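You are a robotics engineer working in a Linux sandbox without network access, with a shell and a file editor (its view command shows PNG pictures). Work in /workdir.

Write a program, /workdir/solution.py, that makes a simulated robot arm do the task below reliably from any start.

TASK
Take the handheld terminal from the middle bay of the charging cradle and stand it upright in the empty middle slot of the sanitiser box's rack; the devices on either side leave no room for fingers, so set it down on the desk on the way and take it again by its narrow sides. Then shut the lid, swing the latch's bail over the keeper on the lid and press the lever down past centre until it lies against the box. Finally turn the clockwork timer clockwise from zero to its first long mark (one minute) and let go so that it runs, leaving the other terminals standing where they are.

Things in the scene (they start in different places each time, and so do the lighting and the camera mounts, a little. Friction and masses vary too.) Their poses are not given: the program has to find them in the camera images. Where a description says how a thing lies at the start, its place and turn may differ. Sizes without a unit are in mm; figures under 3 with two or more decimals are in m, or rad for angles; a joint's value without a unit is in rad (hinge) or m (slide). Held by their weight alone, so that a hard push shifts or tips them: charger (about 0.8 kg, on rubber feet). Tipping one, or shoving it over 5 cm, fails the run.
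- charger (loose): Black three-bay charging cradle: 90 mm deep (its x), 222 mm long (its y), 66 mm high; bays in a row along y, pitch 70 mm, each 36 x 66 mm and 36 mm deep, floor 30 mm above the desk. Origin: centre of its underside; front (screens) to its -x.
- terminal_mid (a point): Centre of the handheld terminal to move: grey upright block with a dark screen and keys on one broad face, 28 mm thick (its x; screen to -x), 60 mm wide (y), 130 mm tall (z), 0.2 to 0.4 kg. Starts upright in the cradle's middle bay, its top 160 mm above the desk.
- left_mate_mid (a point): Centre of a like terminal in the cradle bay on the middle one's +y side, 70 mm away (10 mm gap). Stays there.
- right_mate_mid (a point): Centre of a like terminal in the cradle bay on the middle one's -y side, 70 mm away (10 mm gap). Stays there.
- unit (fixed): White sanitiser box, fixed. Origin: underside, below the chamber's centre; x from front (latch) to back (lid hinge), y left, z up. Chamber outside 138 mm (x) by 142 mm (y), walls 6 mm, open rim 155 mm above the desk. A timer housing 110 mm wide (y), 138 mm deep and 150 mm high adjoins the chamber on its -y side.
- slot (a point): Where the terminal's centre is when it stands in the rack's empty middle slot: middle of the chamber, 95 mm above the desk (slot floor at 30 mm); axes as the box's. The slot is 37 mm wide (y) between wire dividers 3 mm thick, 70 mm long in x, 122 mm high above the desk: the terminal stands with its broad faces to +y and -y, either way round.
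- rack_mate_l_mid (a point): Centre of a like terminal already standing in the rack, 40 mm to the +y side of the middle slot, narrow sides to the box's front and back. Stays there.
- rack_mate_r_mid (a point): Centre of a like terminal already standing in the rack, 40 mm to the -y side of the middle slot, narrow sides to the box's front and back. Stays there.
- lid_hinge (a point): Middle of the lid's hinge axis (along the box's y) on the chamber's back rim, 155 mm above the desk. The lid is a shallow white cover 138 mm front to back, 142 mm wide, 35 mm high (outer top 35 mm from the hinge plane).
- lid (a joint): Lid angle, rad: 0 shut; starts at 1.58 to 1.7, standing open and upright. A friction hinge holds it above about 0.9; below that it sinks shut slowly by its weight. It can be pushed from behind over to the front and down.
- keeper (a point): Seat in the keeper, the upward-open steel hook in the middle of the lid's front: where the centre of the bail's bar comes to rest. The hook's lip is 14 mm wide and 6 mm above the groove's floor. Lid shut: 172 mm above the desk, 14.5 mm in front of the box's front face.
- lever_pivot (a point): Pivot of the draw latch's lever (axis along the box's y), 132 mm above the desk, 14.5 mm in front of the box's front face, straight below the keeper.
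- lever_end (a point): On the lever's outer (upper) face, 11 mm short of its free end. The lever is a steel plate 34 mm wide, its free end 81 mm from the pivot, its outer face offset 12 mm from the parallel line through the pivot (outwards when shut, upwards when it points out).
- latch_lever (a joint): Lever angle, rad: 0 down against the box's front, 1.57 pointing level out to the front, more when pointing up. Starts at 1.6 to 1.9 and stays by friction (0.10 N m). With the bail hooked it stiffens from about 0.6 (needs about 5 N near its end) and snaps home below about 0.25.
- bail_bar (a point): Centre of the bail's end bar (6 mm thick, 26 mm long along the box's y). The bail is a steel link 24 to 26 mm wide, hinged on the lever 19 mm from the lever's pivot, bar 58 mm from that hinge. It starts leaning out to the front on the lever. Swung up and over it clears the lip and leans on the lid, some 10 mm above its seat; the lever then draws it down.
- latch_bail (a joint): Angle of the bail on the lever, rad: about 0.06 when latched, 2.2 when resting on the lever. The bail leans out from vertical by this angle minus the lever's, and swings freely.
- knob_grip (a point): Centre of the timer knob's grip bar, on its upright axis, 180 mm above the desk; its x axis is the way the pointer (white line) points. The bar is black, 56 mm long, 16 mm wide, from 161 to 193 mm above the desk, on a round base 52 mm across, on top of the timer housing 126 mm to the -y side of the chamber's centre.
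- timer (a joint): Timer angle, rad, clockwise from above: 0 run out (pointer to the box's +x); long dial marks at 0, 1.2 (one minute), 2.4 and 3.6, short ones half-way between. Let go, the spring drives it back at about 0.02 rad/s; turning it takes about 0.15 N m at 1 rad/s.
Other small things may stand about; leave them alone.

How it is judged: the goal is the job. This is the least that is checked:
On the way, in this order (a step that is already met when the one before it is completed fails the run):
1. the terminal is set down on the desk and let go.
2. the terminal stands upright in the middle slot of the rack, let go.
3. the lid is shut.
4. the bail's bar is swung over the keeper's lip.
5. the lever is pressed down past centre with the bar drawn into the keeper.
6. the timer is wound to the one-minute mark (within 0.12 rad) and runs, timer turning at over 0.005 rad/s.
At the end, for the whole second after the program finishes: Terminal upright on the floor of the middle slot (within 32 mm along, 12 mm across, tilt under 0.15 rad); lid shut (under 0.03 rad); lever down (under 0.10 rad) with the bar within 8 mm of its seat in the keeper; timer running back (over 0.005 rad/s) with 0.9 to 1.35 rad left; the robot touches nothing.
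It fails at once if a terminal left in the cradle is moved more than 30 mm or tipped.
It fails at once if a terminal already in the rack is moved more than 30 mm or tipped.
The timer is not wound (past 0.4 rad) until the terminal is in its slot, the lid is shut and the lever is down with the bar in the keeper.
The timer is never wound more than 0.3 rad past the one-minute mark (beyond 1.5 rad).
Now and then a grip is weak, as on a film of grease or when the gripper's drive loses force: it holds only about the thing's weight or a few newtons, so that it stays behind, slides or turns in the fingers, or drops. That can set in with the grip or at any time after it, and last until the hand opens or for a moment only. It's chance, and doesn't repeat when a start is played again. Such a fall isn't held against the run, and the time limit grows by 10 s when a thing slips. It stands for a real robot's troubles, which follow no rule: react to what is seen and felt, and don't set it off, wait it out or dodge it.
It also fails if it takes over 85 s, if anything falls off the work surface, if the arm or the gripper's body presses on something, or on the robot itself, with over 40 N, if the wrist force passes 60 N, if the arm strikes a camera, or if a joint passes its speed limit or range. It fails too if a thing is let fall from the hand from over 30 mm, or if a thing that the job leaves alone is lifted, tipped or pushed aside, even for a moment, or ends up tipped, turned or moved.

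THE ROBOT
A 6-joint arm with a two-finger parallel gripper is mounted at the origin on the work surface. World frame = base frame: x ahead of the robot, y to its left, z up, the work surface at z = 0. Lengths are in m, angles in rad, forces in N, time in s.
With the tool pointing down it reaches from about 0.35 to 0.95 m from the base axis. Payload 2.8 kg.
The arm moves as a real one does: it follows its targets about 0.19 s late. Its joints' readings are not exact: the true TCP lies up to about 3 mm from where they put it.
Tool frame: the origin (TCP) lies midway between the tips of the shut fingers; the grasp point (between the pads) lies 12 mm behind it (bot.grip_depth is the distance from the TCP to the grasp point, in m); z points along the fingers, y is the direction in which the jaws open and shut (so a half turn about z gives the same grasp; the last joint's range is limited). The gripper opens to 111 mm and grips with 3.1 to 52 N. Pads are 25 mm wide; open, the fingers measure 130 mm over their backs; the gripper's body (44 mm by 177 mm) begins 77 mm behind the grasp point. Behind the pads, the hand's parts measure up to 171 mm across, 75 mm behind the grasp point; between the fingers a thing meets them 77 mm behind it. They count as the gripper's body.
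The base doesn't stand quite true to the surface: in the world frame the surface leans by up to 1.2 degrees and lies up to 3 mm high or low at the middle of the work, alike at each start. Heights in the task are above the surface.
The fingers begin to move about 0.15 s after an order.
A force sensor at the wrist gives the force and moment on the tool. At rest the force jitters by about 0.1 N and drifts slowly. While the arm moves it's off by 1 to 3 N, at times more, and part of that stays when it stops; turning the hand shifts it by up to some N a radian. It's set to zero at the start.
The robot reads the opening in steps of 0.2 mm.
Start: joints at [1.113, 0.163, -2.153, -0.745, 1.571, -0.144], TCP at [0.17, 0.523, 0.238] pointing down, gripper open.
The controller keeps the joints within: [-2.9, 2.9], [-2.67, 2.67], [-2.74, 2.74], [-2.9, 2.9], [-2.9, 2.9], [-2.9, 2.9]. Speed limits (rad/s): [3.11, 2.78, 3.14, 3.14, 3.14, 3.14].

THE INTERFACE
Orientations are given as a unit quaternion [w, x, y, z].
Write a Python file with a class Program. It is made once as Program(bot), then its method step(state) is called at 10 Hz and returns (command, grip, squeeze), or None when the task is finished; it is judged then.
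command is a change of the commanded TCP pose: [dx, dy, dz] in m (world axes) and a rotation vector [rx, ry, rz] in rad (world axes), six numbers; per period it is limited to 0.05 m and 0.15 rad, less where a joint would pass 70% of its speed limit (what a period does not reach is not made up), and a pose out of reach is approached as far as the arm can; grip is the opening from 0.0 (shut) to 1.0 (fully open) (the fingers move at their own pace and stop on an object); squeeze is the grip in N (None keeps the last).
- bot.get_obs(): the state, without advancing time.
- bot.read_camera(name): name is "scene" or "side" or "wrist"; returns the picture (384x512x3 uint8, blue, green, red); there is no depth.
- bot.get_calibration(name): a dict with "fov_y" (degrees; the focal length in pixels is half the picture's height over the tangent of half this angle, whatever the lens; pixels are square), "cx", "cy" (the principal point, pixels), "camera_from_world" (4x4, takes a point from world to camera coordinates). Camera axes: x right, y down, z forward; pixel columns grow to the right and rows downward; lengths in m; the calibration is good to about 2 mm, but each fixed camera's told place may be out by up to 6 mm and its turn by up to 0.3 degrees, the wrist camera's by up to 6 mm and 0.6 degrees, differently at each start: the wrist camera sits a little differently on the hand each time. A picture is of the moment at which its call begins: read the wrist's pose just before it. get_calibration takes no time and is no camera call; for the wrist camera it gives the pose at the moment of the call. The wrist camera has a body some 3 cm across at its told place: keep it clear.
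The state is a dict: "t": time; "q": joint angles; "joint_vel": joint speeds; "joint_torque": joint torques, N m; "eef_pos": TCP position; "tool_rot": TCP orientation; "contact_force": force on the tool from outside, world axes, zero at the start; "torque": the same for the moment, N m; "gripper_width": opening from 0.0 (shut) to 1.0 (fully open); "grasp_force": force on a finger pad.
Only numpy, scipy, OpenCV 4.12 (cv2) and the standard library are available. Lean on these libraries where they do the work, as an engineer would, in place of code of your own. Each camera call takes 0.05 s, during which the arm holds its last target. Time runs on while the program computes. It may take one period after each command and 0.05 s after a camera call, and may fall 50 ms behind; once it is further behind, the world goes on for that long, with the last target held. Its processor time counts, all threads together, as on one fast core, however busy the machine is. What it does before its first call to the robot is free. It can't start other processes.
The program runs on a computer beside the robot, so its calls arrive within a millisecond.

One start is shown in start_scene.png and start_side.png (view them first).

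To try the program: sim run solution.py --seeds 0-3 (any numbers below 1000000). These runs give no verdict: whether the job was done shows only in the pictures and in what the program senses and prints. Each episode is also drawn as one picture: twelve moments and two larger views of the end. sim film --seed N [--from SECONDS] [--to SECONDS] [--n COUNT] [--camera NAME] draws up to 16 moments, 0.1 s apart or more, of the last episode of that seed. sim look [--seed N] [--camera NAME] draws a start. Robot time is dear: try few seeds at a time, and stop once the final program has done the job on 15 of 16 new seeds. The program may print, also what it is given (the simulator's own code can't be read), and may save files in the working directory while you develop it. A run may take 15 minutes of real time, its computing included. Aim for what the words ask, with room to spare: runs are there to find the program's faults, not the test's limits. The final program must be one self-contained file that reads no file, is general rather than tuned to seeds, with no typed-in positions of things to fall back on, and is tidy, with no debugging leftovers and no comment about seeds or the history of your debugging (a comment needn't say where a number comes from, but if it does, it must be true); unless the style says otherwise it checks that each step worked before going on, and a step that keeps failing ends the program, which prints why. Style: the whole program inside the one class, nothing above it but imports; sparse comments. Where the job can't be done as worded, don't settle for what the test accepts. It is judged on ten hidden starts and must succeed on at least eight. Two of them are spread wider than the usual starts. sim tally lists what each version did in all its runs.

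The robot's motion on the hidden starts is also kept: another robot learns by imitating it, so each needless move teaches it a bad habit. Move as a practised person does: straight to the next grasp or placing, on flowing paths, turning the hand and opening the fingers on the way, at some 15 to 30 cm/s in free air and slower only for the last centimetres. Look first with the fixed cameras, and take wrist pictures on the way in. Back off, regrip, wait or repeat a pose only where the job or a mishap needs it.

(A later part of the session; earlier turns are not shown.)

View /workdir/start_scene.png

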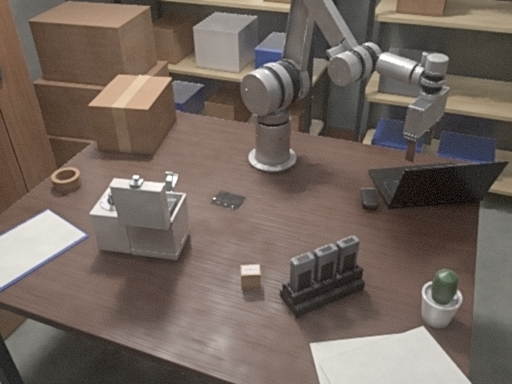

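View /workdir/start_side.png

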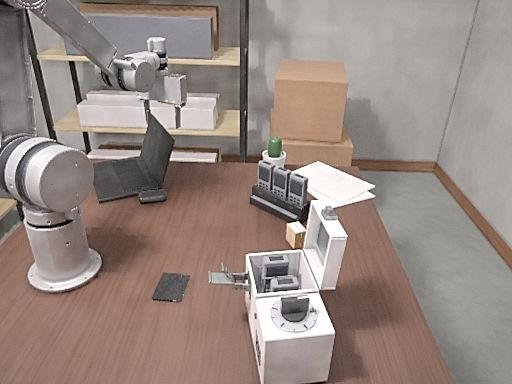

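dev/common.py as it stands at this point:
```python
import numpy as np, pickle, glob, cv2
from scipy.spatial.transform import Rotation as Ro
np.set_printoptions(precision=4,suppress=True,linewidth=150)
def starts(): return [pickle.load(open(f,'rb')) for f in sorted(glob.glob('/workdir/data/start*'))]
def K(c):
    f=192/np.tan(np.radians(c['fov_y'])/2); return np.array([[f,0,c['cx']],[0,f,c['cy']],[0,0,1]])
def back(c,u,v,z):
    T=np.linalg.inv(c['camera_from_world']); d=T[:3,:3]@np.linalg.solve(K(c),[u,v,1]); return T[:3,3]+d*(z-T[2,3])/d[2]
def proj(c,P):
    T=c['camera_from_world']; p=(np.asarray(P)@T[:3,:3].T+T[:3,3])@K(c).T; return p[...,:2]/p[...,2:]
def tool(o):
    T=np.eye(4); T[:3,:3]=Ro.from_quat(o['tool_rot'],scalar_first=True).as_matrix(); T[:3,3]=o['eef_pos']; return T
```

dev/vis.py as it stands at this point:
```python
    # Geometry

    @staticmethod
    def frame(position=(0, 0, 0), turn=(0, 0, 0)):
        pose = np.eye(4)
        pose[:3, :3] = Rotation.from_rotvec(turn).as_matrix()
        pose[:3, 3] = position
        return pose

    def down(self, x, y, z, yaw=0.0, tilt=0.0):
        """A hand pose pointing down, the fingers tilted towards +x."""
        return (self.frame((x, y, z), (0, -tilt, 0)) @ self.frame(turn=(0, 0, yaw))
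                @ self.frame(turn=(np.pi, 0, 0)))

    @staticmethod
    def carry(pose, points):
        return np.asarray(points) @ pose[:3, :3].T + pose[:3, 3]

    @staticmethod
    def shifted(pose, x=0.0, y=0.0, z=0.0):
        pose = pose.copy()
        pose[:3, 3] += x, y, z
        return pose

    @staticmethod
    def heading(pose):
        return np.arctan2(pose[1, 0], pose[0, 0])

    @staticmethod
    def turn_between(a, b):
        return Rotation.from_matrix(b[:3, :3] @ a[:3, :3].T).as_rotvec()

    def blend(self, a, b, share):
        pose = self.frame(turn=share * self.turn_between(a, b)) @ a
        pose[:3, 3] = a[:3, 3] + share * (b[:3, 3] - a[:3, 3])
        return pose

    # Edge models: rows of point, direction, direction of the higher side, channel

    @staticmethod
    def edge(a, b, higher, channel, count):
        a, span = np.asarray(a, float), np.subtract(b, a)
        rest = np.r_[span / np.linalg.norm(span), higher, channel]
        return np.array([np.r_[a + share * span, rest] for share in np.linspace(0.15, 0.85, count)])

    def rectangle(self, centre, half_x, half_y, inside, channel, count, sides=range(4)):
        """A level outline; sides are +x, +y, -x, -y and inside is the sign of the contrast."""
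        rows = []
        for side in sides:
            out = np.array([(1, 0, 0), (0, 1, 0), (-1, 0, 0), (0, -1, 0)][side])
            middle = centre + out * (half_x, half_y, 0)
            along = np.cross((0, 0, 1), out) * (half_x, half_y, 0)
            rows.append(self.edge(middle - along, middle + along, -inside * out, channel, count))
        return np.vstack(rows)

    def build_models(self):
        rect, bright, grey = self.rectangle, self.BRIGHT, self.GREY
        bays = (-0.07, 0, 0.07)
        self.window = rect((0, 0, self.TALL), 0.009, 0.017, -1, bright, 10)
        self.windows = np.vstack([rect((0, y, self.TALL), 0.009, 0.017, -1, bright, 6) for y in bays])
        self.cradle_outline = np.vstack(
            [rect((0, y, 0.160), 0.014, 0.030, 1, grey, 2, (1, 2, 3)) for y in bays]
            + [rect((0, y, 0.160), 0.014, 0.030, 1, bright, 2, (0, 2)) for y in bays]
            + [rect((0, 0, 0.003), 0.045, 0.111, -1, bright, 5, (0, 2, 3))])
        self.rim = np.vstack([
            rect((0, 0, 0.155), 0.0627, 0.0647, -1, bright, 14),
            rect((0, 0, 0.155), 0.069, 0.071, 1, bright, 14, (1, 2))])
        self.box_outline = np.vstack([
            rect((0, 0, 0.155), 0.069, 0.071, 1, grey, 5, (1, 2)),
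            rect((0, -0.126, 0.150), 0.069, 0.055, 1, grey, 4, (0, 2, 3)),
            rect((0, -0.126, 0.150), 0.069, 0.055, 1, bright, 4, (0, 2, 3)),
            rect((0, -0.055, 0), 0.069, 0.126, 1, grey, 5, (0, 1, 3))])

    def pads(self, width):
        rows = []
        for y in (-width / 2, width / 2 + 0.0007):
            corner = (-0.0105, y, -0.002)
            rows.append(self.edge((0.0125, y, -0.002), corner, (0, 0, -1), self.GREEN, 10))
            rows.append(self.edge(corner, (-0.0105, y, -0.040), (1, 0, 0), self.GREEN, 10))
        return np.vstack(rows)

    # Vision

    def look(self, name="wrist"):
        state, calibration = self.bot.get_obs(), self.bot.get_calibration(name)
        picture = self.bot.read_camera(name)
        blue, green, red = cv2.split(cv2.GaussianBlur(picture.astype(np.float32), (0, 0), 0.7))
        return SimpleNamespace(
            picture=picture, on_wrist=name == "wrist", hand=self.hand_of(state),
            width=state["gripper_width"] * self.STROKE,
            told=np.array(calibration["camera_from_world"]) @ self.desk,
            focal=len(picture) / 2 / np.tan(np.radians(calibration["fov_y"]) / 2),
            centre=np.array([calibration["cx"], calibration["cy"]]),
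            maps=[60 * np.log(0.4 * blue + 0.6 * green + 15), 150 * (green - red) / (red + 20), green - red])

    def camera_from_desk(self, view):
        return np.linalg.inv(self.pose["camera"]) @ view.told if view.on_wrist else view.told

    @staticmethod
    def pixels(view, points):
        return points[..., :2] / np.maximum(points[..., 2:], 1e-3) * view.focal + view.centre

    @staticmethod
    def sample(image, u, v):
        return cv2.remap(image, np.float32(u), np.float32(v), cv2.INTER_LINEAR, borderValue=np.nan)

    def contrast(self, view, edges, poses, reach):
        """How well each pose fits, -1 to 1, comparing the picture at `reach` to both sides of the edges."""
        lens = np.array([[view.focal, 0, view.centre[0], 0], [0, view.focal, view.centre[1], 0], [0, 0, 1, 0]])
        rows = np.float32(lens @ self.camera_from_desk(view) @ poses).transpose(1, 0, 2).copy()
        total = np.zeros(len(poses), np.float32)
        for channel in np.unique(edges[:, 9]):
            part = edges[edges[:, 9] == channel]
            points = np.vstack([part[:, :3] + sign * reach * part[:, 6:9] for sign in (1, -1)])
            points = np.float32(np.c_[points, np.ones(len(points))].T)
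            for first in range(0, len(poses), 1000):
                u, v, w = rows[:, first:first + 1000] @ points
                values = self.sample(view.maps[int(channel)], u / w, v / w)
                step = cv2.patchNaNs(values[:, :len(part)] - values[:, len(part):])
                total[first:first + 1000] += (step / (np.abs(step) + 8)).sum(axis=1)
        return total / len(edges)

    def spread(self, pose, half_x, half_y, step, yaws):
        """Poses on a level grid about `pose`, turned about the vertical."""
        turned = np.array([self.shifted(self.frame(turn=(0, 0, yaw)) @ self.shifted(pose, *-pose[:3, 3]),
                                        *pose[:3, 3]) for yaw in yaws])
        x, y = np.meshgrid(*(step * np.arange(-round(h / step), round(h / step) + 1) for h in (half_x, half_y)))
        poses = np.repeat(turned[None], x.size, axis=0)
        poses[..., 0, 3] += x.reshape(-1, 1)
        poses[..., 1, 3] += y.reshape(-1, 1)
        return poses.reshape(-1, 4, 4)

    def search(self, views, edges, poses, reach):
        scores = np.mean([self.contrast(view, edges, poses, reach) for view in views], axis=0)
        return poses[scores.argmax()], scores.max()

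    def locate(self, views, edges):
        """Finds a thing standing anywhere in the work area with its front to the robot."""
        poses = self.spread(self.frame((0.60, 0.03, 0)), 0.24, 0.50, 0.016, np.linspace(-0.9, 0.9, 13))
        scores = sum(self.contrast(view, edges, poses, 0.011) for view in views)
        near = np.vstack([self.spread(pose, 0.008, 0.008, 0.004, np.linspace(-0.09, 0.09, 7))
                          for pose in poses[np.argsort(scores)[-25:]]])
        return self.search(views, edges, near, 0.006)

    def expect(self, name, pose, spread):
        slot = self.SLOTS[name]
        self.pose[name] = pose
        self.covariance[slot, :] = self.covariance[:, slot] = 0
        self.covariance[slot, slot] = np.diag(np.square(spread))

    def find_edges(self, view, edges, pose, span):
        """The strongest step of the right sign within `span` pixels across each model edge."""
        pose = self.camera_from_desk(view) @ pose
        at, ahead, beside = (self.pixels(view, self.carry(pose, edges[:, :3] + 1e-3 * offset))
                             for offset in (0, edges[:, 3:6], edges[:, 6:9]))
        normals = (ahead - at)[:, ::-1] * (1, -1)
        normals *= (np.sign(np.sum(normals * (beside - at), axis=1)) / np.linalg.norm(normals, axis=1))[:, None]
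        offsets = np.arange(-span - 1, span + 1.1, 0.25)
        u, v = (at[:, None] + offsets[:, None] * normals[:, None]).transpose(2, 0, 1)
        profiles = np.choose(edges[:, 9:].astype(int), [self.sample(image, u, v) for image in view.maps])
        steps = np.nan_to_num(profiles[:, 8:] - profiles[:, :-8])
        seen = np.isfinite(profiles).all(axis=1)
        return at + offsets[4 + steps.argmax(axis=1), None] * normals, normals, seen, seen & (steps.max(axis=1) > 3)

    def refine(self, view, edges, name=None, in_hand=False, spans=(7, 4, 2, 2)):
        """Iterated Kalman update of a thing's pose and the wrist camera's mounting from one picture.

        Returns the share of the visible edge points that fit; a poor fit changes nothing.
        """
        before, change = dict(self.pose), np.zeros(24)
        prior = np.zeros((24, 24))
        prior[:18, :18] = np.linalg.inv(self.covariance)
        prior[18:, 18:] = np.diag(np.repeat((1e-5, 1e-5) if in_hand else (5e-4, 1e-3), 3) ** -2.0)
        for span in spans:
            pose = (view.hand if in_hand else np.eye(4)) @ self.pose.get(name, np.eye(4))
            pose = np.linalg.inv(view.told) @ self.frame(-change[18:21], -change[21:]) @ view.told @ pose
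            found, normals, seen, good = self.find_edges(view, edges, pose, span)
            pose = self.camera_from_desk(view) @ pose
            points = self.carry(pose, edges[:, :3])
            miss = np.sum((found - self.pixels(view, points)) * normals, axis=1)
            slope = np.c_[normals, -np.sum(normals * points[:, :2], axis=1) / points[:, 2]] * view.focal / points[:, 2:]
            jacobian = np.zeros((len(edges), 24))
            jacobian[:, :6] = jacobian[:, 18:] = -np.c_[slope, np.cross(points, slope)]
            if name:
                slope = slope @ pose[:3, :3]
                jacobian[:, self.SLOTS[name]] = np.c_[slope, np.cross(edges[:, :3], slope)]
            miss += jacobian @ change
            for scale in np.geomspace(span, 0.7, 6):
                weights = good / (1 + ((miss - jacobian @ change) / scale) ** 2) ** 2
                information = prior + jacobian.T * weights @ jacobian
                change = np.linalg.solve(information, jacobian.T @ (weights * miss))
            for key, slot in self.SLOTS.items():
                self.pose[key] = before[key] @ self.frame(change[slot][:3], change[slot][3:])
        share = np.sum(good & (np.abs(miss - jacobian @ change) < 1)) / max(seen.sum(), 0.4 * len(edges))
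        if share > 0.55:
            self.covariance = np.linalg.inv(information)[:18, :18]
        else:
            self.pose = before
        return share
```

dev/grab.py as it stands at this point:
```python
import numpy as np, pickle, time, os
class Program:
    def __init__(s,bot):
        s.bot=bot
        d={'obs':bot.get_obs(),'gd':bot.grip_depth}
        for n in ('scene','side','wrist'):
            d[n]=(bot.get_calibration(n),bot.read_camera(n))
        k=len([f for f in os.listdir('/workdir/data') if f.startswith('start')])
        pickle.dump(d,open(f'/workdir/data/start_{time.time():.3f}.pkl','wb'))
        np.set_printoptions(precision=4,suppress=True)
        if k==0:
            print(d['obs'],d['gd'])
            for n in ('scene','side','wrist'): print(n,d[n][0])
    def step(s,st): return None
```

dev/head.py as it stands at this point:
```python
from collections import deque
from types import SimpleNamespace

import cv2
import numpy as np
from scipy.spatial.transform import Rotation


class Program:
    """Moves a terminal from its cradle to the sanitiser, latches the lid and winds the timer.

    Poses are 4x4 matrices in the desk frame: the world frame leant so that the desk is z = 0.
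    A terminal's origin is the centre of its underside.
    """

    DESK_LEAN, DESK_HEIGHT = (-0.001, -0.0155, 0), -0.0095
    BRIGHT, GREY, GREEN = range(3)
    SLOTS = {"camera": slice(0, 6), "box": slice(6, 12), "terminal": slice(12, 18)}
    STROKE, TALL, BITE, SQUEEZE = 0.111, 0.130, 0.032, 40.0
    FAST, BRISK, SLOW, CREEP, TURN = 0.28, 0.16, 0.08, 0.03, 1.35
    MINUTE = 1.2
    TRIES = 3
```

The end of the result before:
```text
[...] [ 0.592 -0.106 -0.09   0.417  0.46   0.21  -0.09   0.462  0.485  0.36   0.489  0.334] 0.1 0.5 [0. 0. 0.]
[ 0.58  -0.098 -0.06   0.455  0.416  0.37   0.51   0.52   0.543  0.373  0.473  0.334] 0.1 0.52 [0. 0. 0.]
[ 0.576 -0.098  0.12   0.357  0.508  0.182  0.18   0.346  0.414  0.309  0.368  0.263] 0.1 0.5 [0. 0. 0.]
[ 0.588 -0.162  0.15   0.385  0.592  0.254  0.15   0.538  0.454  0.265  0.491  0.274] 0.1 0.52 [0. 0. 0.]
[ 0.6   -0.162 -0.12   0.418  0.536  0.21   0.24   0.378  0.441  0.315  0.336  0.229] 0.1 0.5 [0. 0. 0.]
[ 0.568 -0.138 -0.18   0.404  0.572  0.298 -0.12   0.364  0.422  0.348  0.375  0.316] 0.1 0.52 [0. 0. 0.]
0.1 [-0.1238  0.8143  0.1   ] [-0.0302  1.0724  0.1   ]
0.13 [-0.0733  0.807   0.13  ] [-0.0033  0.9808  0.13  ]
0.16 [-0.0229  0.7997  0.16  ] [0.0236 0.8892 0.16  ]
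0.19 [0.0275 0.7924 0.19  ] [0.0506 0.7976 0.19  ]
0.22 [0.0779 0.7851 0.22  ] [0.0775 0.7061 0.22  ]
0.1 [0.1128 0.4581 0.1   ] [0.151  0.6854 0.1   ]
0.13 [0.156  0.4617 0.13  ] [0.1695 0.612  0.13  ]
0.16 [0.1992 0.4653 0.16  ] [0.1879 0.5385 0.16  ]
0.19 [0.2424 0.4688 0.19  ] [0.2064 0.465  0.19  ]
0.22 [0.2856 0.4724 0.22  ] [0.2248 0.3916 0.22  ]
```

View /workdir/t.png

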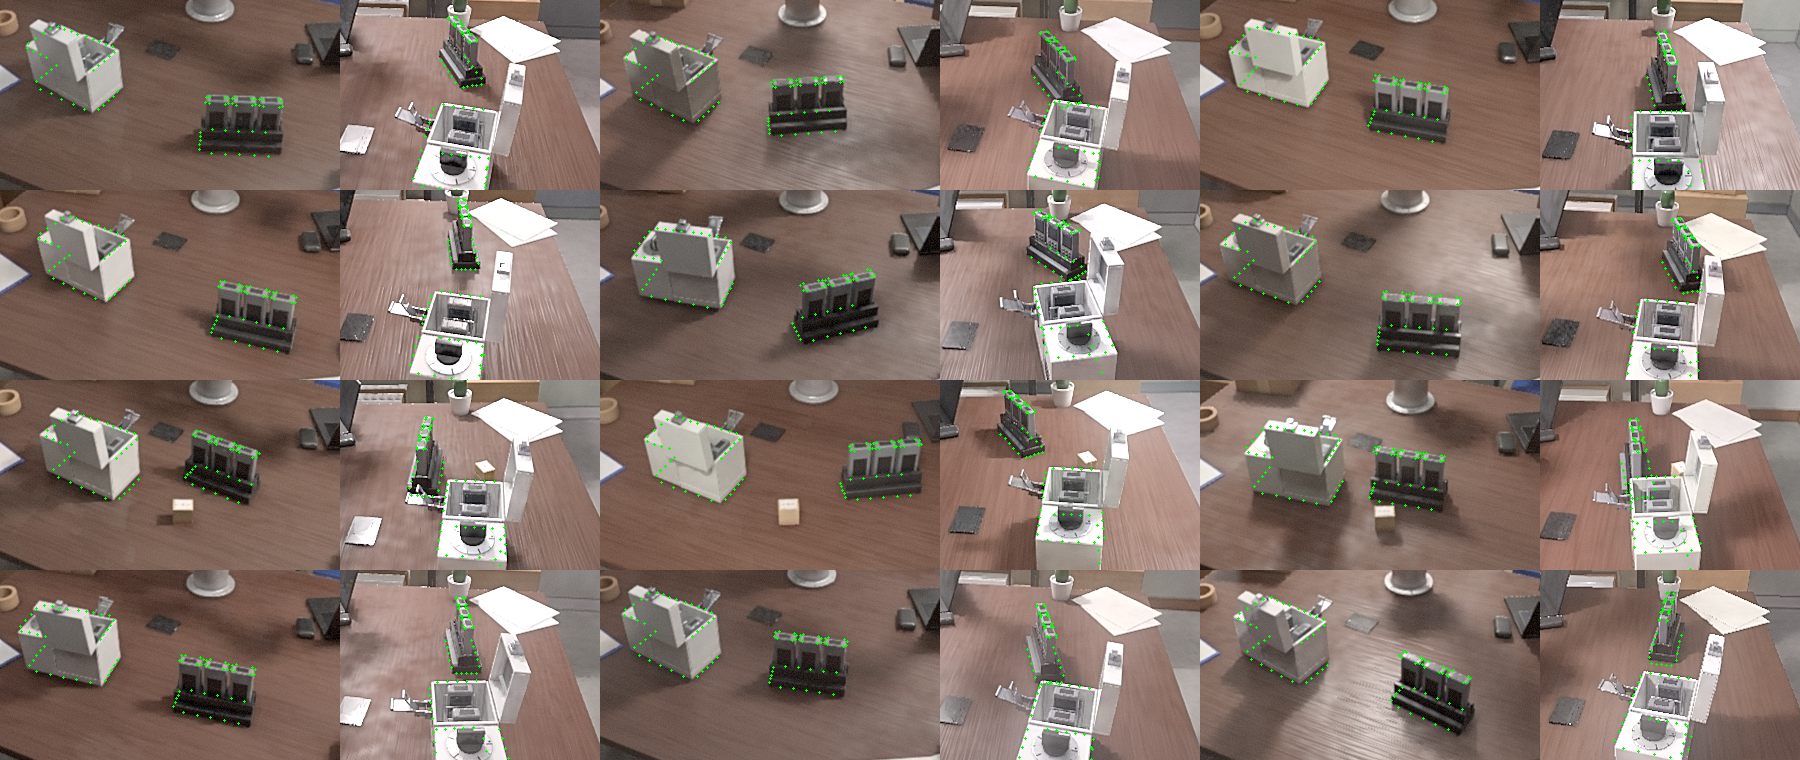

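```bash
cd /workdir; python3 - <<'E'
s=open('dev/vis.py').read()
a=s.index('    def build_models'); b=s.index('    def pads')
s=s[:a]+'''    def cuboid(self, centre, half, spacing):
        """All twelve edges of a colourless block; those on its silhouette stand out against the desk."""
        rows = []
        for axis in np.eye(3):
            for a, b in ((1, 1), (1, -1), (-1, 1), (-1, -1)):
                out = a * np.roll(axis, 1) + b * np.roll(axis, 2)
                middle, along = centre + out * half, axis * half
                count = 1 + int(2 * along.sum() / spacing)
                rows.append(self.edge(middle - along, middle + along, -out / np.sqrt(2), self.GREY, count))
        return np.vstack(rows)

    def build_models(self):
        rect, bright = self.rectangle, self.BRIGHT
        bays = (-0.07, 0, 0.07)
        self.window = rect((0, 0, self.TALL), 0.009, 0.017, -1, bright, 10)
        self.windows = np.vstack([rect((0, y, self.TALL), 0.009, 0.017, -1, bright, 6) for y in bays])
        self.cradle_outline = np.vstack(
            [self.cuboid((0, 0, 0.113), (0.014, 0.100, 0.047), 0.04),
             rect((0, 0, 0.003), 0.045, 0.111, -1, bright, 5)]
            + [rect((0, y, 0.160), 0.014, 0.030, 1, bright, 2, (0, 2)) for y in bays])
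        self.rim = np.vstack([
            rect((0, 0, 0.155), 0.0627, 0.0647, -1, bright, 14),
            rect((0, 0, 0.155), 0.069, 0.071, 1, bright, 14, (1, 2))])
        self.box_outline = np.vstack([
            self.cuboid((0, -0.055, 0.076), (0.069, 0.126, 0.076), 0.04),
            self.cuboid((0.093, 0, 0.222), (0.018, 0.071, 0.069), 0.06),
            rect((0, -0.126, 0.150), 0.069, 0.055, 1, bright, 4, (0, 2, 3)),
            rect((0, -0.126, 0.160), 0.026, 0.024, -1, bright, 3, (0, 2, 3))])

'''+s[b:]
open('dev/vis.py','w').write(s)
E
cat > dev/mot.py <<'E'
    def __init__(self, bot):
        cv2.setNumThreads(1)
        self.desk = self.frame((0, 0, self.DESK_HEIGHT), self.DESK_LEAN)
        self.build_models()
        self.pose = {name: np.eye(4) for name in self.SLOTS}
        self.covariance = np.eye(18) * 1e-4
        self.expect("camera", np.eye(4), [0.0035] * 3 + [0.006] * 3)
        self.calibrated = False
        self.bot = bot
        self.lead = self.sent = self.hand_of(bot.get_obs())
        self.trail = deque([self.lead] * 3, maxlen=3)
        self.history = deque([self.lead[:3, 3]] * 3, maxlen=3)
        self.forces = deque(maxlen=4)
        self.trim, self.exact = np.zeros(3), False
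        self.opening, self.squeeze = self.STROKE, self.SQUEEZE
        self.job = self.work()

    def step(self, state):
        self.hand, self.width = self.hand_of(state), state["gripper_width"] * self.STROKE
        self.pad_force = state["grasp_force"]
        self.forces.append(np.asarray(state["contact_force"]) @ self.desk[:3, :3])
        try:
            next(self.job)
        except StopIteration:
            return None
        except RuntimeError as reason:
            print(f"Stopped at {state['t']:.1f} s: {reason}")
            return None
        return self.command(), self.opening / self.STROKE, self.squeeze

    # Motion

    def hand_of(self, state):
        turn = Rotation.from_quat(state["tool_rot"], scalar_first=True).as_rotvec()
        return np.linalg.inv(self.desk) @ self.frame(state["eef_pos"], turn)

    def command(self):
        """Follows the lead pose through a moving average, which rounds corners and eases starts and stops."""
        self.trail.append(self.lead)
        target = self.blend(self.blend(self.trail[0], self.trail[1], 1 / 2), self.trail[2], 1 / 3)
        if self.exact:
            drift = 0.8 * self.history[0] + 0.2 * self.history[1] - self.hand[:3, 3]
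            self.trim = np.clip(self.trim + 0.3 * drift * (1, 1, 0), -0.004, 0.004)
        else:
            self.trim *= 0.6
        self.history.append(target[:3, 3])
        target = self.shifted(target, *self.trim)
        change = np.array([target[:3, 3] - self.sent[:3, 3], self.turn_between(self.sent, target)])
        self.sent = target
        return (change @ self.desk[:3, :3].T).ravel()

    def go(self, pose, speed, until=None):
        """Leads the hand in a line to `pose` and returns without waiting for it; True if `until` cut it short."""
        start = self.lead
        seconds = max(np.linalg.norm(pose[:3, 3] - start[:3, 3]) / speed,
                      np.linalg.norm(self.turn_between(start, pose)) / self.TURN)
        steps = max(1, int(np.ceil(10 * seconds - 0.1)))
        for count in range(1, steps + 1):
            self.lead = self.blend(start, pose, count / steps)
            yield
            if until and until():
                return True
        return False

    def wait(self, steps, until=None):
        for _ in range(steps):
            yield
            if until and until():
                return True
        return False

    def gap(self):
        return np.linalg.norm(self.hand[:3, 3] - self.lead[:3, 3])

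    def resists(self, direction, newtons):
        """A test for a force against `direction`, over and above what the sensor shows now."""
        base = np.median(self.forces, axis=0)
        return lambda: (base - self.forces[-1]) @ direction > newtons

    def halt(self, direction):
        """Takes back the part of the move along `direction` that the arm has not yet made."""
        ahead = (self.lead[:3, 3] - self.hand[:3, 3]) @ direction
        self.lead = self.shifted(self.lead, *(-ahead * np.asarray(direction)))
        self.trail.extend([self.lead] * 3)

    def press(self, pose, speed, direction=(0, 0, -1), newtons=6.0, over=0.006):
        """Moves onto something expected at `pose`, slowly at the end.

        Returns how far short of `pose` it was met, or None if nothing was.
        """
        direction = np.asarray(direction, float)
        met = self.resists(direction, newtons)
        hit = ((yield from self.go(self.shifted(pose, *(-0.005 * direction)), speed, met))
               or (yield from self.go(self.shifted(pose, *(over * direction)), self.CREEP, met))
               or (yield from self.wait(5, met)))
        if not hit:
            return None
        self.halt(direction)
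        return (pose[:3, 3] - self.hand[:3, 3]) @ direction

    def grip(self, width, squeeze):
        """Shuts the fingers as the hand arrives; True if they then hold something `width` across."""
        yield from self.wait(5, lambda: self.gap() < 0.016)
        self.opening, self.squeeze = 0.0, squeeze
        yield from self.wait(3)
        yield from self.wait(8, lambda: self.pad_force > 0.6 * squeeze or self.width < width - 0.006)
        self.exact = False
        return abs(self.width - width) < 0.005

    def release(self, opening, enough):
        self.opening, self.exact = opening, False
        yield from self.wait(12, lambda: self.width > enough)

E
cat > dev/job.py <<'E'
    # The job

    def work(self):
        self.survey()
        yield from self.take_from_cradle()
        yield from self.set_down()
        yield from self.take_by_narrow_sides()
        yield from self.put_in_slot()
        yield from self.shut_lid()
        yield from self.swing_bail()
        yield from self.press_lever()
        yield from self.wind_timer()

    def note(self, *a):
        pass

    def survey(self):
        self.overview = [self.look("scene"), self.look("side")]
        box, box_score = self.locate(self.overview, self.box_outline)
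        self.cradle, cradle_score = self.locate(self.overview, self.cradle_outline)
        self.note('survey', box[:2,3], self.heading(box), box_score, self.cradle[:2,3], self.heading(self.cradle), cradle_score)
        self.expect("box", box, (0.008, 0.008, 0.001, 0.003, 0.003, 0.08))
        self.pose["terminal"] = self.shifted(self.cradle, z=0.030)
        self.spot = self.free_spot()
        self.note('spot', self.spot)

    def distance_to(self, pose, points, centre, half):
        local = self.carry(np.linalg.inv(pose), points)[..., :2]
        return np.linalg.norm(np.maximum(np.abs(local - centre) - half, 0), axis=-1)

    def free_spot(self):
        """A bare place on the desk in front of the cradle, as near as may be to the way to the box."""
        x, y = np.meshgrid(np.arange(0.2, 0.8, 0.005), np.arange(-0.3, 0.6, 0.005))
        points, box = np.dstack([x, y, 0 * x]), self.pose["box"]
        clutter = []
        for view in self.overview:
            u, v = self.pixels(view, self.carry(view.told, points)).transpose(2, 0, 1)
            colour = cv2.cvtColor(self.sample(view.picture, u, v), cv2.COLOR_BGR2Lab)
            odd = (np.float32(colour) - cv2.medianBlur(colour, 51)) * (0.2, 1, 1)
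            clutter.append(cv2.blur(np.linalg.norm(odd, axis=2), (3, 3)))
        disc = cv2.getStructuringElement(cv2.MORPH_ELLIPSE, (29, 29))
        clutter = cv2.dilate(np.minimum(*clutter), disc)
        cost = (np.hypot(x - self.cradle[0, 3], y - self.cradle[1, 3]) + np.hypot(x - box[0, 3], y - box[1, 3])
                + 0.05 * np.clip(clutter - 4, 0, 8)
                + 50 * np.maximum(self.carry(np.linalg.inv(self.cradle), points)[..., 0] + 0.07, 0)
                + 50 * np.maximum(0.085 - self.distance_to(self.cradle, points, (0, 0), (0.045, 0.111)), 0)
                + 50 * np.maximum(0.110 - self.distance_to(box, points, (0.02, -0.055), (0.089, 0.126)), 0)
                + 50 * np.maximum(0.110 - self.distance_to(box, points, (-0.12, 0), (0.05, 0.017)), 0)
                + 50 * np.maximum(0.41 - np.hypot(x, y), 0))
        return points.reshape(-1, 3)[cost.argmin()]

    def calibrate(self, view):
        if not self.calibrated:
            share = self.refine(view, self.pads(view.width), in_hand=True, spans=(20, 10, 4, 2))
            self.calibrated = share > 0.55
            self.note('pads', share, self.pose['camera'][:3,3]*1e3)

    def sight(self, view, name, edges, reach=0.020):
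        poses = self.spread(self.pose[name], reach, reach, 0.0025, np.linspace(-0.16, 0.16, 9))
        pose, score = self.search([view], edges[::2], poses, 0.003)
        self.expect(name, pose, (0.004, 0.004, 0.001, 0.003, 0.003, 0.04))
        share = self.refine(view, edges, name, spans=(5, 3, 2))
        self.note('sight', name, score, share, self.pose[name][:3,3], self.heading(self.pose[name]))
        return share > 0.55

    def grasp_on(self, yaw):
        terminal = self.pose["terminal"]
        x, y, z = self.carry(terminal, (0, 0, self.TALL - self.BITE))
        return self.down(x, y, z, self.heading(terminal) + yaw)

    def hold(self, view):
        """Measures how the terminal sits in the fingers."""
        poses = np.array([self.frame((x, 0, z), (0, turn, 0)) @ self.pose["terminal"]
                          for x in np.arange(-0.006, 0.0061, 0.002) for z in np.arange(-0.006, 0.028, 0.002)
                          for turn in np.arange(-0.3, 0.31, 0.1)])
        pose, score = self.search([view], self.window[::2], view.hand @ poses, 0.002)
        self.expect("terminal", np.linalg.inv(view.hand) @ pose, (0.005, 0.005, 0.005, 0.1, 0.1, 0.01))
        share = self.refine(view, self.window, "terminal", in_hand=True, spans=(6, 3, 2))
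        t = self.pose["terminal"]
        self.note('hold', score, share, self.carry(t,(0,0,.13))*1e3, t[:3,2], self.width, self.pad_force)

    def take_from_cradle(self):
        self.opening = 0.066
        hover = self.shifted(self.grasp_on(np.pi / 2), z=0.115)
        yield from self.go(self.shifted(self.blend(self.lead, hover, 0.75), z=0.03), self.FAST)
        self.calibrate(self.look())
        yield from self.go(hover, self.FAST)
        yield from self.go(self.shifted(hover, z=-0.02), self.BRISK)
        view = self.look()
        self.calibrate(view)
        self.sight(view, "terminal", self.windows)
        yield from self.go(self.shifted(self.grasp_on(np.pi / 2), z=0.045), self.BRISK)
        share = self.refine(self.look(), self.window, "terminal")
        self.note('window', share, self.pose['terminal'][:3,3], self.heading(self.pose['terminal']), self.pose['camera'][:3,3]*1e3)
        self.cradle = self.shifted(self.pose["terminal"], z=-0.030)
        self.exact = True
        yield from self.go(self.grasp_on(np.pi / 2), self.SLOW)
        ok = yield from self.grip(0.028, self.SQUEEZE)
        self.note('grip', ok, self.width, self.pad_force)
        self.pose["terminal"] = np.linalg.inv(self.hand) @ self.pose["terminal"]
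        yield from self.go(self.shifted(self.lead, z=0.070), 0.12)
        self.hold(self.look())

    def set_down(self):
        yield from self.go(self.shifted(self.lead, *(-0.055 * self.cradle[:3, 0])), self.BRISK)
        yaw = (self.heading(self.lead) + self.heading(self.pose["box"])) / 2
        place = self.down(*self.spot[:2], self.TALL - self.BITE, yaw)
        yield from self.go(self.shifted(place, z=0.040), self.FAST)
        self.hold(self.look())
        short = yield from self.press(place, self.SLOW)
        self.note('desk', short)
        yield from self.release(0.085, 0.045)

    def take_by_narrow_sides(self):
        self.pose["terminal"] = self.hand @ self.pose["terminal"]
        self.exact = True
        yield from self.go(self.down(*self.lead[:2, 3], self.TALL - self.BITE, self.heading(self.lead) - np.pi / 2), self.SLOW)
        yield from self.wait(1)
        ok = yield from self.grip(0.060, self.SQUEEZE)
        self.note('grip', ok, self.width, self.pad_force)
        self.pose["terminal"] = np.linalg.inv(self.hand) @ self.pose["terminal"]

    def put_in_slot(self):
        def slot(rise, y=0.0):
            return self.pose["box"] @ self.down(-0.014, y, 0.160 - self.BITE + rise, -np.pi / 2, 0.047)
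        top = slot(0.165, 0.06)
        start = self.lead
        yield from self.go(self.shifted(start, z=0.05), self.BRISK)
        self.hold(self.look())
        via = self.blend(start, top, 0.15)
        via[2, 3] = top[2, 3] - 0.02
        yield from self.go(via, self.FAST)
        yield from self.go(top, self.FAST)
        yield from self.go(slot(0.160), self.BRISK)
        view = self.look()
        self.sight(view, "box", self.rim)
        yield from self.go(slot(0.135), self.SLOW)
        view = self.look()
        self.hold(view)
        share = self.refine(view, self.rim, "box")
        self.note('rim', share, self.pose['box'][:3,3], self.heading(self.pose['box']), self.pose['camera'][:3,3]*1e3)
        self.exact = True
        yield from self.go(slot(0.085), self.SLOW)
        self.look()
        short = yield from self.press(slot(0), 0.11)
        self.note('slot', short, (np.linalg.inv(self.pose['box'])@self.hand)[:3,3])
        yield from self.release(0.066, 0.063)
        yield from self.go(slot(0.03), self.SLOW)
        yield from self.go(slot(0.11), self.FAST)
        self.look()

    def at_box(self, x, z, tilt=0.0, yaw=0.0):
        return self.pose["box"] @ self.down(x, 0, z, yaw, tilt)

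    def shut_lid(self):
        def on_lid(angle):
            cos, sin = np.cos(angle), np.sin(angle)
            return self.at_box(0.0815 - 0.112 * cos + 0.035 * sin, 0.155 + 0.112 * sin + 0.035 * cos)
        self.opening, self.squeeze = 0.0, 20.0
        yield from self.go(self.at_box(0.02, 0.335, yaw=-1.2), self.FAST)
        yield from self.go(self.at_box(0.135, 0.340, yaw=-0.5), self.FAST)
        yield from self.go(self.at_box(0.155, 0.265), self.BRISK)
        for angle in np.arange(1.65, 0.1, -0.14):
            yield from self.go(on_lid(angle), self.BRISK * 1.1)
        short = yield from self.press(on_lid(0), self.SLOW)
        self.note('lid', short)
        self.look()

    def swing_bail(self):
        yield from self.go(self.at_box(-0.05, 0.225), self.BRISK)
        yield from self.go(self.at_box(-0.155, 0.222), self.FAST)
        self.look()
        yield from self.go(self.at_box(-0.168, 0.170), self.BRISK)
        self.look()
        yield from self.go(self.at_box(-0.135, 0.170), self.SLOW)
        self.look()
        yield from self.go(self.at_box(-0.097, 0.181), self.SLOW)
        self.look()
        yield from self.go(self.at_box(-0.150, 0.185), self.BRISK)
        self.look(); self.look('side')

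    def press_lever(self):
        def on_lever(angle):
            cos, sin = np.cos(angle), np.sin(angle)
            tilt = 0.17 * np.clip(1.3 - angle, 0, 1)
            return self.at_box(-0.096 - 0.060 * sin - 0.012 * cos, 0.132 - 0.060 * cos + 0.012 * sin - 0.0125 * tilt, tilt)
        for angle in np.r_[np.arange(1.9, 0.8, -0.18), np.arange(0.8, 0.1, -0.13)]:
            yield from self.go(on_lever(angle), self.BRISK)
            if abs(angle-1.72)<.01: self.look()
        short = yield from self.press(on_lever(0), self.SLOW, self.pose["box"][:3, 0], 10.0)
        self.note('lever', short)
        self.look()
        yield from self.go(self.at_box(-0.135, 0.10, 0.15), self.BRISK)
        self.look(); self.look('side')

    def wind_timer(self):
        def on_knob(angle, z):
            return self.pose["box"] @ self.down(0, -0.126, z, -angle)
        self.opening = 0.042
        yield from self.go(self.pose["box"] @ self.down(-0.115, -0.04, 0.215), self.FAST)
        self.look()
        yield from self.go(on_knob(0, 0.225), self.FAST)
        self.look()
        yield from self.go(on_knob(0, 0.200), self.BRISK)
        self.exact = True
        yield from self.go(on_knob(0, 0.169), self.SLOW)
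        ok = yield from self.grip(0.016, 25.0)
        self.note('knob', ok, self.width)
        yield from self.go(on_knob(self.MINUTE + 0.02, 0.169), self.SLOW)
        yield from self.wait(3)
        self.look()
        yield from self.release(0.042, 0.021)
        yield from self.go(on_knob(self.MINUTE + 0.02, 0.24), self.BRISK)
        self.look()
        yield from self.wait(4)
        self.look()

E
cat > dev/build.sh <<'E'
cd /workdir; cat dev/head.py dev/mot.py dev/job.py dev/vis.py | sed -e :a -e '/^\n*$/{$d;N;ba' -e '}' > dev/cur.py
( sed 's/^class Program:/class Base:/' dev/cur.py; cat dev/wrap.py ) > dev/logged.py
E
cat > dev/wrap.py <<'E'


import pickle, time
np.set_printoptions(precision=4,suppress=True,linewidth=200)
class Program(Base):
    def __init__(s,bot):
        s.log=[];s.pics=[];s.t=0;s.notes=[];s.id=f'{time.time():.3f}'[-9:];super().__init__(bot);print('id',s.id)
    def note(s,*a):
        a=[round(float(x),4) if isinstance(x,(float,np.floating)) else x for x in a];s.notes.append((s.t,a));print(f'{s.t:.1f}',*a)
    def look(s,name='wrist'):
        v=super().look(name); d=dict(vars(v)); d.pop('maps'); s.pics.append((s.t,name,d,dict(s.pose))); return v
    def step(s,st):
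        s.t=st['t'];r=super().step(st);s.log.append((st,s.hand,s.lead,s.sent,s.opening))
        if r is None: pickle.dump((s.log,s.pics,s.notes,s.pose),open(f'/workdir/data/run_{s.id}.pkl','wb'))
        return r
E
sh dev/build.sh; sed -i 's/np.hstack(\[im\[0\].*$/np.hstack([im[0][140:330,60:400],im[1][140:330,160:420]]))/' dev/tv.py; cd dev; OPENBLAS_NUM_THREADS=1 python3 tv.py | head -12; cd ..; sim run dev/logged.py --seeds 0
```

```text
[ 0.588 -0.166 -0.24   0.28   0.584  0.334  0.36   0.33   0.33   0.199  0.372  0.257] 0.18 0.52 [0. 0. 0.]
[ 0.596 -0.142 -0.15   0.301  0.536  0.222  0.51   0.279  0.338  0.227  0.33   0.226] 0.16 0.5 [0. 0. 0.]
[ 0.568 -0.17   0.06   0.322  0.584  0.21   0.21   0.33   0.337  0.198  0.307  0.228] 0.16 0.5 [0. 0. 0.]
[ 0.58  -0.146 -0.15   0.344  0.604  0.35   0.09   0.313  0.369  0.226  0.317  0.211] 0.15 0.5 [0. 0. 0.]
[ 0.58  -0.094  0.18   0.273  0.564  0.31   0.75   0.291  0.3    0.207  0.305  0.24 ] 0.16 0.45 [0. 0. 0.]
[ 0.584 -0.158 -0.03   0.297  0.64   0.286  0.3    0.251  0.341  0.2    0.268  0.224] 0.17 0.55 [0. 0. 0.]
[ 0.592 -0.114 -0.09   0.293  0.456  0.21  -0.09   0.304  0.361  0.22   0.353  0.238] 0.16 0.5 [0. 0. 0.]
[ 0.58  -0.098 -0.09   0.322  0.416  0.374  0.51   0.358  0.376  0.242  0.343  0.264] 0.15 0.52 [0. 0. 0.]
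[ 0.576 -0.098  0.09   0.308  0.5    0.178  0.12   0.31   0.326  0.231  0.371  0.268] 0.14 0.5 [0. 0. 0.]
[ 0.596 -0.162  0.09   0.307  0.596  0.254  0.12   0.355  0.332  0.216  0.397  0.228] 0.16 0.52 [0. 0. 0.]
[ 0.6   -0.162 -0.15   0.31   0.536  0.21   0.24   0.283  0.351  0.211  0.279  0.246] 0.16 0.5 [0. 0. 0.]
[ 0.572 -0.146 -0.21   0.257  0.572  0.298 -0.12   0.262  0.295  0.199  0.282  0.266] 0.16 0.52 [0. 0. 0.]
seed 0: stopped at 23.47 s: the force at the wrist passed 60 N (23.47 s, 0.23 s of it while the program computed)
  peaks (forces smoothed over 0.04 s; joint_speed as a share of its limit): {'wrist_N': 62.3, 'joint_speed': 0.42}
  printed:
    id 17685.486
    0.0 survey [ 0.588 -0.166] -0.24 0.2801 [0.584 0.334] 0.36 0.3301
    0.0 spot [0.585 0.12  0.   ]
    1.6 pads 0.925 [-2.1378 -3.7701 -1.9683]
    2.4 sight terminal 0.7686 0.9306 [0.5894 0.326  0.0312] 0.359
    2.8 window 1.0 [0.5894 0.3258 0.0311] 0.3585 [-1.9748 -3.136  -1.8087]
    4.2 grip True 0.0279 39.9914
    4.8 hold 0.7011 0.925 [ -1.344    0.505  -29.4424] [ 0.0587 -0.0084 -0.9982] 0.0279 39.9924
    6.0 hold 0.537 0.65 [ -4.4507   0.854  -23.9955] [ 0.1403 -0.0107 -0.9901] 0.0279 39.9892
    7.1 desk 0.0006
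    9.3 grip True 0.0599 31.911
    9.7 hold 0.5316 0.775 [  2.7886  -0.1908 -34.4461] [ 0.0085 -0.1025 -0.9947] 0.0599 39.9989
    11.3 sight box 0.5014 0.75 [ 0.5865 -0.1681  0.0013] -0.2008
    11.7 hold 0.7394 0.85 [  2.3857   0.0186 -33.1536] [ 0.0177 -0.0544 -0.9984] 0.0599 39.9996
    11.7 rim 0.6429 [ 0.5864 -0.1681  0.0014] -0.2023 [-2.0341 -3.9432 -0.9938]
    13.9 slot -0.0018 [-0.013   0.0018  0.1262]
    18.5 lid -0.0029
    23.4 lever -0.0003
seed 0 drawn, picture: /workdir/pics/film_14_0.png
1 run
```

View /workdir/pics/film_14_0.png

```bash
cd /workdir; ls data; sim film --seed 0 --from 18.4 --to 23.4 --n 16 --camera side
```

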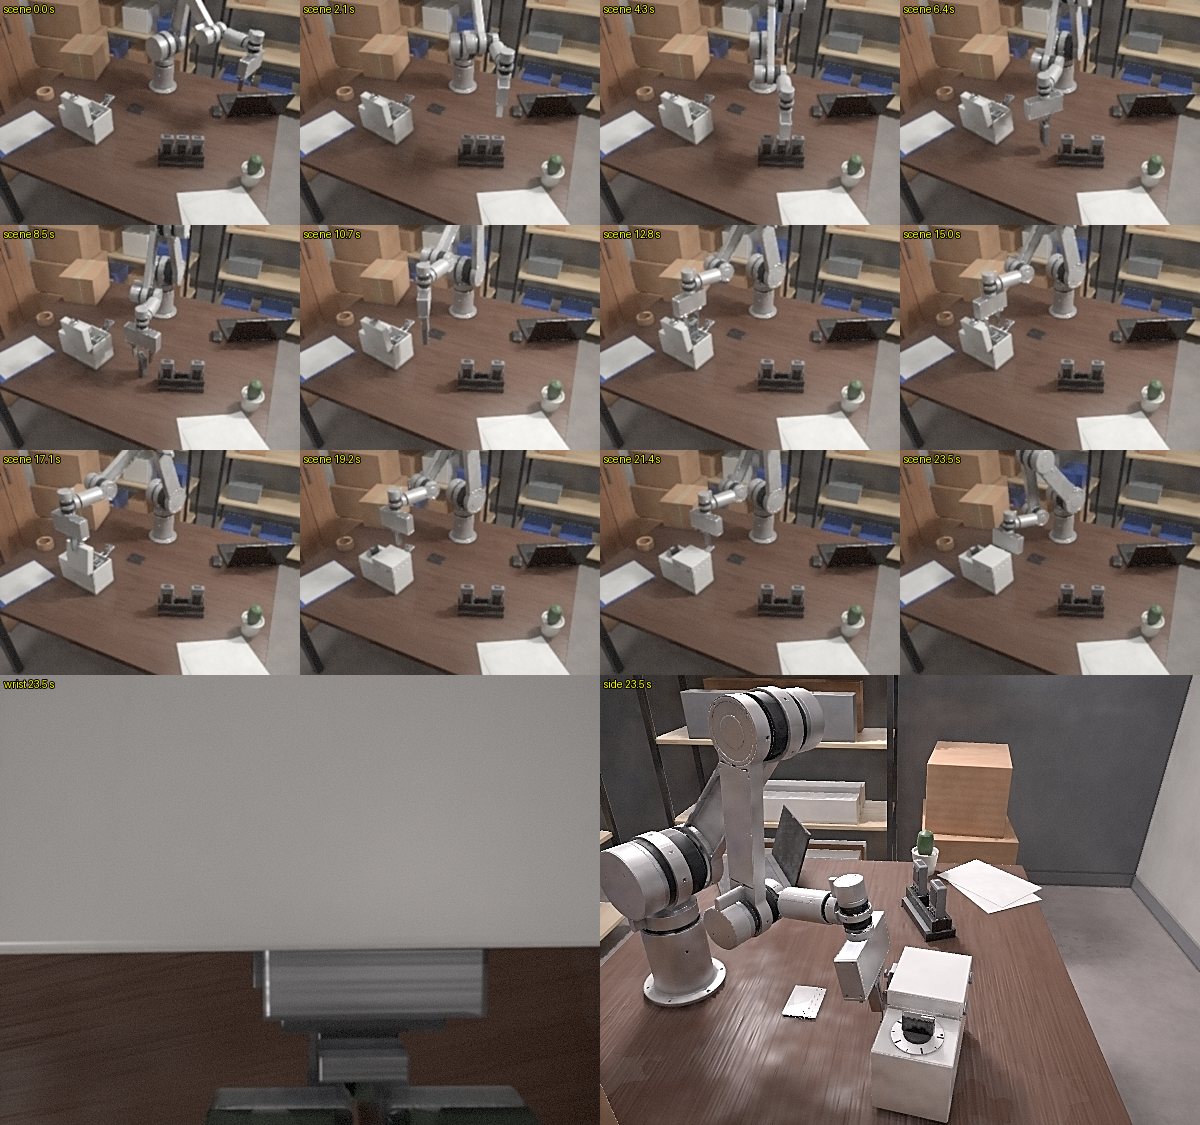

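```text
start_1799216815.522.pkl
start_1799216834.398.pkl
start_1799216834.479.pkl
start_1799216834.601.pkl
start_1799216834.622.pkl
start_1799216836.716.pkl
start_1799216836.745.pkl
start_1799216836.903.pkl
start_1799216837.071.pkl
start_1799216838.833.pkl
start_1799216838.851.pkl
start_1799216839.056.pkl
survey.pkl
picture: /workdir/pics/part_0_0.png
```

View /workdir/pics/part_0_0.png

```bash
cd /workdir; cat > dev/wrap.py <<'E'


import pickle, time
np.set_printoptions(precision=4,suppress=True,linewidth=200)
class Program(Base):
    def __init__(s,bot):
        s.t=0;s.id=f'{time.time():.3f}'[-9:];s.f=open(f'/workdir/data/run_{s.id}.pkl','wb');super().__init__(bot);print('id',s.id)
    def put(s,*a): pickle.dump(a,s.f);s.f.flush()
    def note(s,*a):
        a=[round(float(x),4) if isinstance(x,(float,np.floating)) else x for x in a];s.put('note',s.t,a);print(f'{s.t:.1f}',*a)
    def look(s,name='wrist'):
        v=super().look(name); d=dict(vars(v)); d.pop('maps'); s.put('pic',s.t,name,d,dict(s.pose)); return v
    def step(s,st):
        s.t=st['t'];r=super().step(st);s.put('log',st,s.hand,s.lead,s.sent,s.opening,dict(s.pose))
        return r
E
cat >> dev/common.py <<'E'
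def load(i):
    f=open(glob.glob(f'/workdir/data/run_*{i}*.pkl')[0],'rb');R={'log':[],'pic':[],'note':[]}
    while True:
        try:a=pickle.load(f)
        except Exception: return R
        R[a[0]].append(a[1:])
def sheet(ims,n=4,path='/workdir/t.png'):
    ims=list(ims)+[ims[0]*0]*(-len(ims)%n); cv2.imwrite(path,np.vstack([np.hstack(ims[i:i+n]) for i in range(0,len(ims),n)]))
def lab(im,t): im=im.copy();cv2.putText(im,str(t),(4,16),0,.55,(0,255,255),1);return im
E
cat > dev/show.py <<'E'
from common import *
import sys
R=load(sys.argv[1]);a,b=map(float,sys.argv[2:4])
B=np.linalg.inv(R['log'][-1][5]['box'])
for st,h,l,s,o,_ in R['log']:
    if a<=st['t']<=b: print(f"{st['t']:.2f}",((B@h)[:3,3]*1e3).round(1),((B@s)[:3,3]*1e3).round(1),(B[:3,:3]@st['contact_force']).round(1),round(st['gripper_width']*111,1),round(st['grasp_force'],1))
E
cat > dev/pics.py <<'E'
from common import *
import sys
R=load(sys.argv[1]);a,b=map(float,sys.argv[2:4])
sheet([lab(p[2]['picture'],f'{p[0]:.1f}') for p in R['pic'] if a<=p[0]<=b])
E
python3 - <<'E'
s=open('/workdir/dev/job.py').read()
s=s.replace('''        short = yield from self.press(on_lever(0), self.SLOW, self.pose["box"][:3, 0], 10.0)
        self.note('lever', short)
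''','''        yield from self.go(on_lever(0.06), self.CREEP)
        yield from self.wait(3)
''')
open('/workdir/dev/job.py','w').write(s)
E
sh dev/build.sh; sim run dev/logged.py --seeds 0
```

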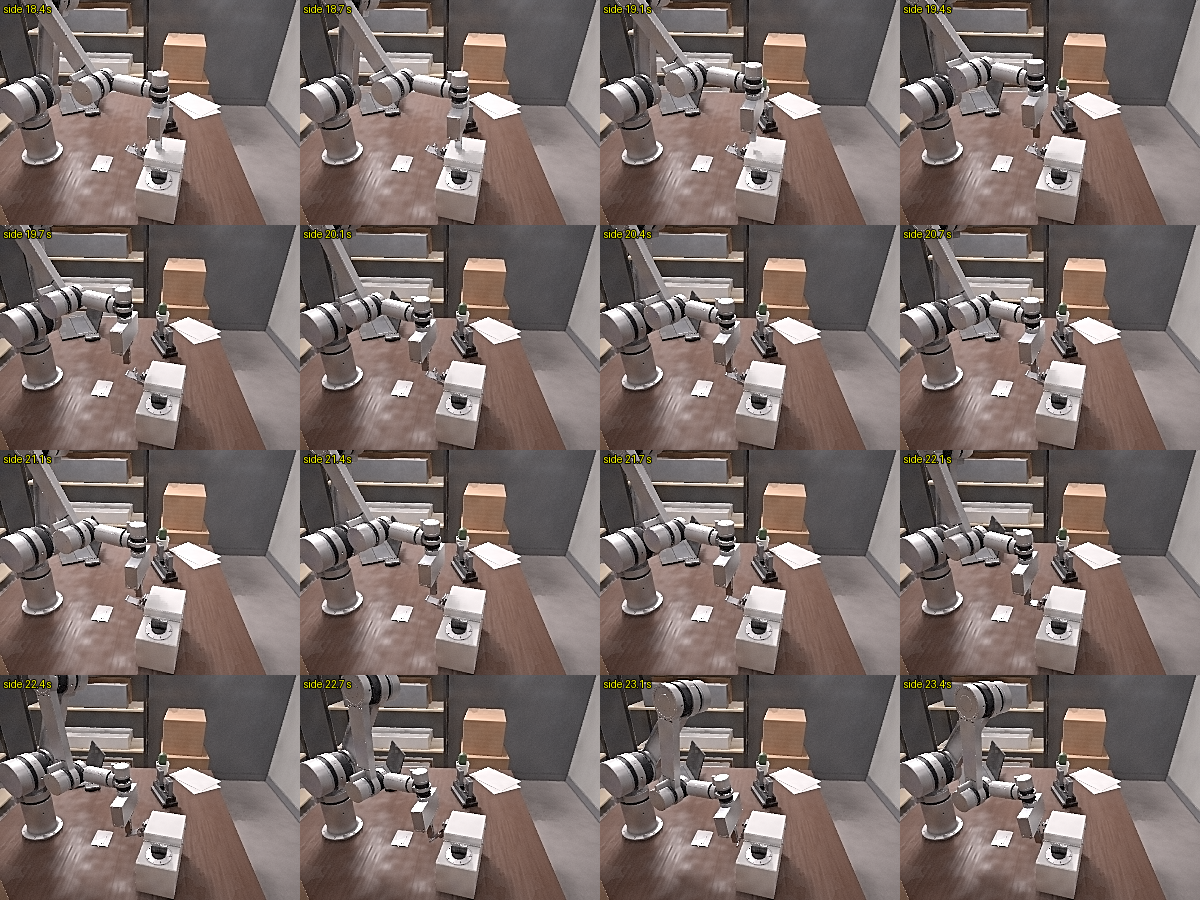

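```text
seed 0: ran (30.03 s, 0.23 s of it while the program computed)
  peaks (forces smoothed over 0.04 s; joint_speed as a share of its limit): {'wrist_N': 59.51, 'joint_speed': 0.55}
  printed:
    id 17736.383
    0.0 survey [ 0.588 -0.166] -0.24 0.2801 [0.584 0.334] 0.36 0.3301
    0.0 spot [0.585 0.12  0.   ]
    1.6 pads 0.925 [-2.2158 -3.6155 -1.8311]
    2.4 sight terminal 0.7699 0.9444 [0.5895 0.326  0.0311] 0.3601
    2.8 window 1.0 [0.5895 0.3257 0.031 ] 0.3596 [-2.0419 -3.0114 -1.6557]
    4.2 grip True 0.0279 39.9959
    4.8 hold 0.6993 0.925 [ -1.2751   0.5148 -29.5048] [ 0.058  -0.0075 -0.9983] 0.0279 39.9959
    6.0 hold 0.5456 0.725 [ -4.1762   0.6541 -24.5047] [ 0.1366 -0.0095 -0.9906] 0.0279 39.9928
    7.1 desk 0.0006
    9.3 grip True 0.0599 31.9096
    9.7 hold 0.5275 0.7 [ -2.387    1.8389 -25.7787] [ 0.0995 -0.1025 -0.9897] 0.0599 39.9991
    11.3 sight box 0.5157 0.7024 [ 0.5865 -0.168   0.0012] -0.201
    11.7 hold 0.6715 0.8 [  2.1956   0.0093 -33.1381] [ 0.0203 -0.0638 -0.9978] 0.0599 39.9988
    11.7 rim 0.619 [ 0.5864 -0.1681  0.0014] -0.2017 [-2.1025 -3.7272 -0.9482]
    13.9 slot -0.0017 [-0.0129  0.0019  0.1263]
    18.5 lid -0.0029
    26.2 knob True 0.0168
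seed 0 drawn, picture: /workdir/pics/film_15_0.png
1 run
```

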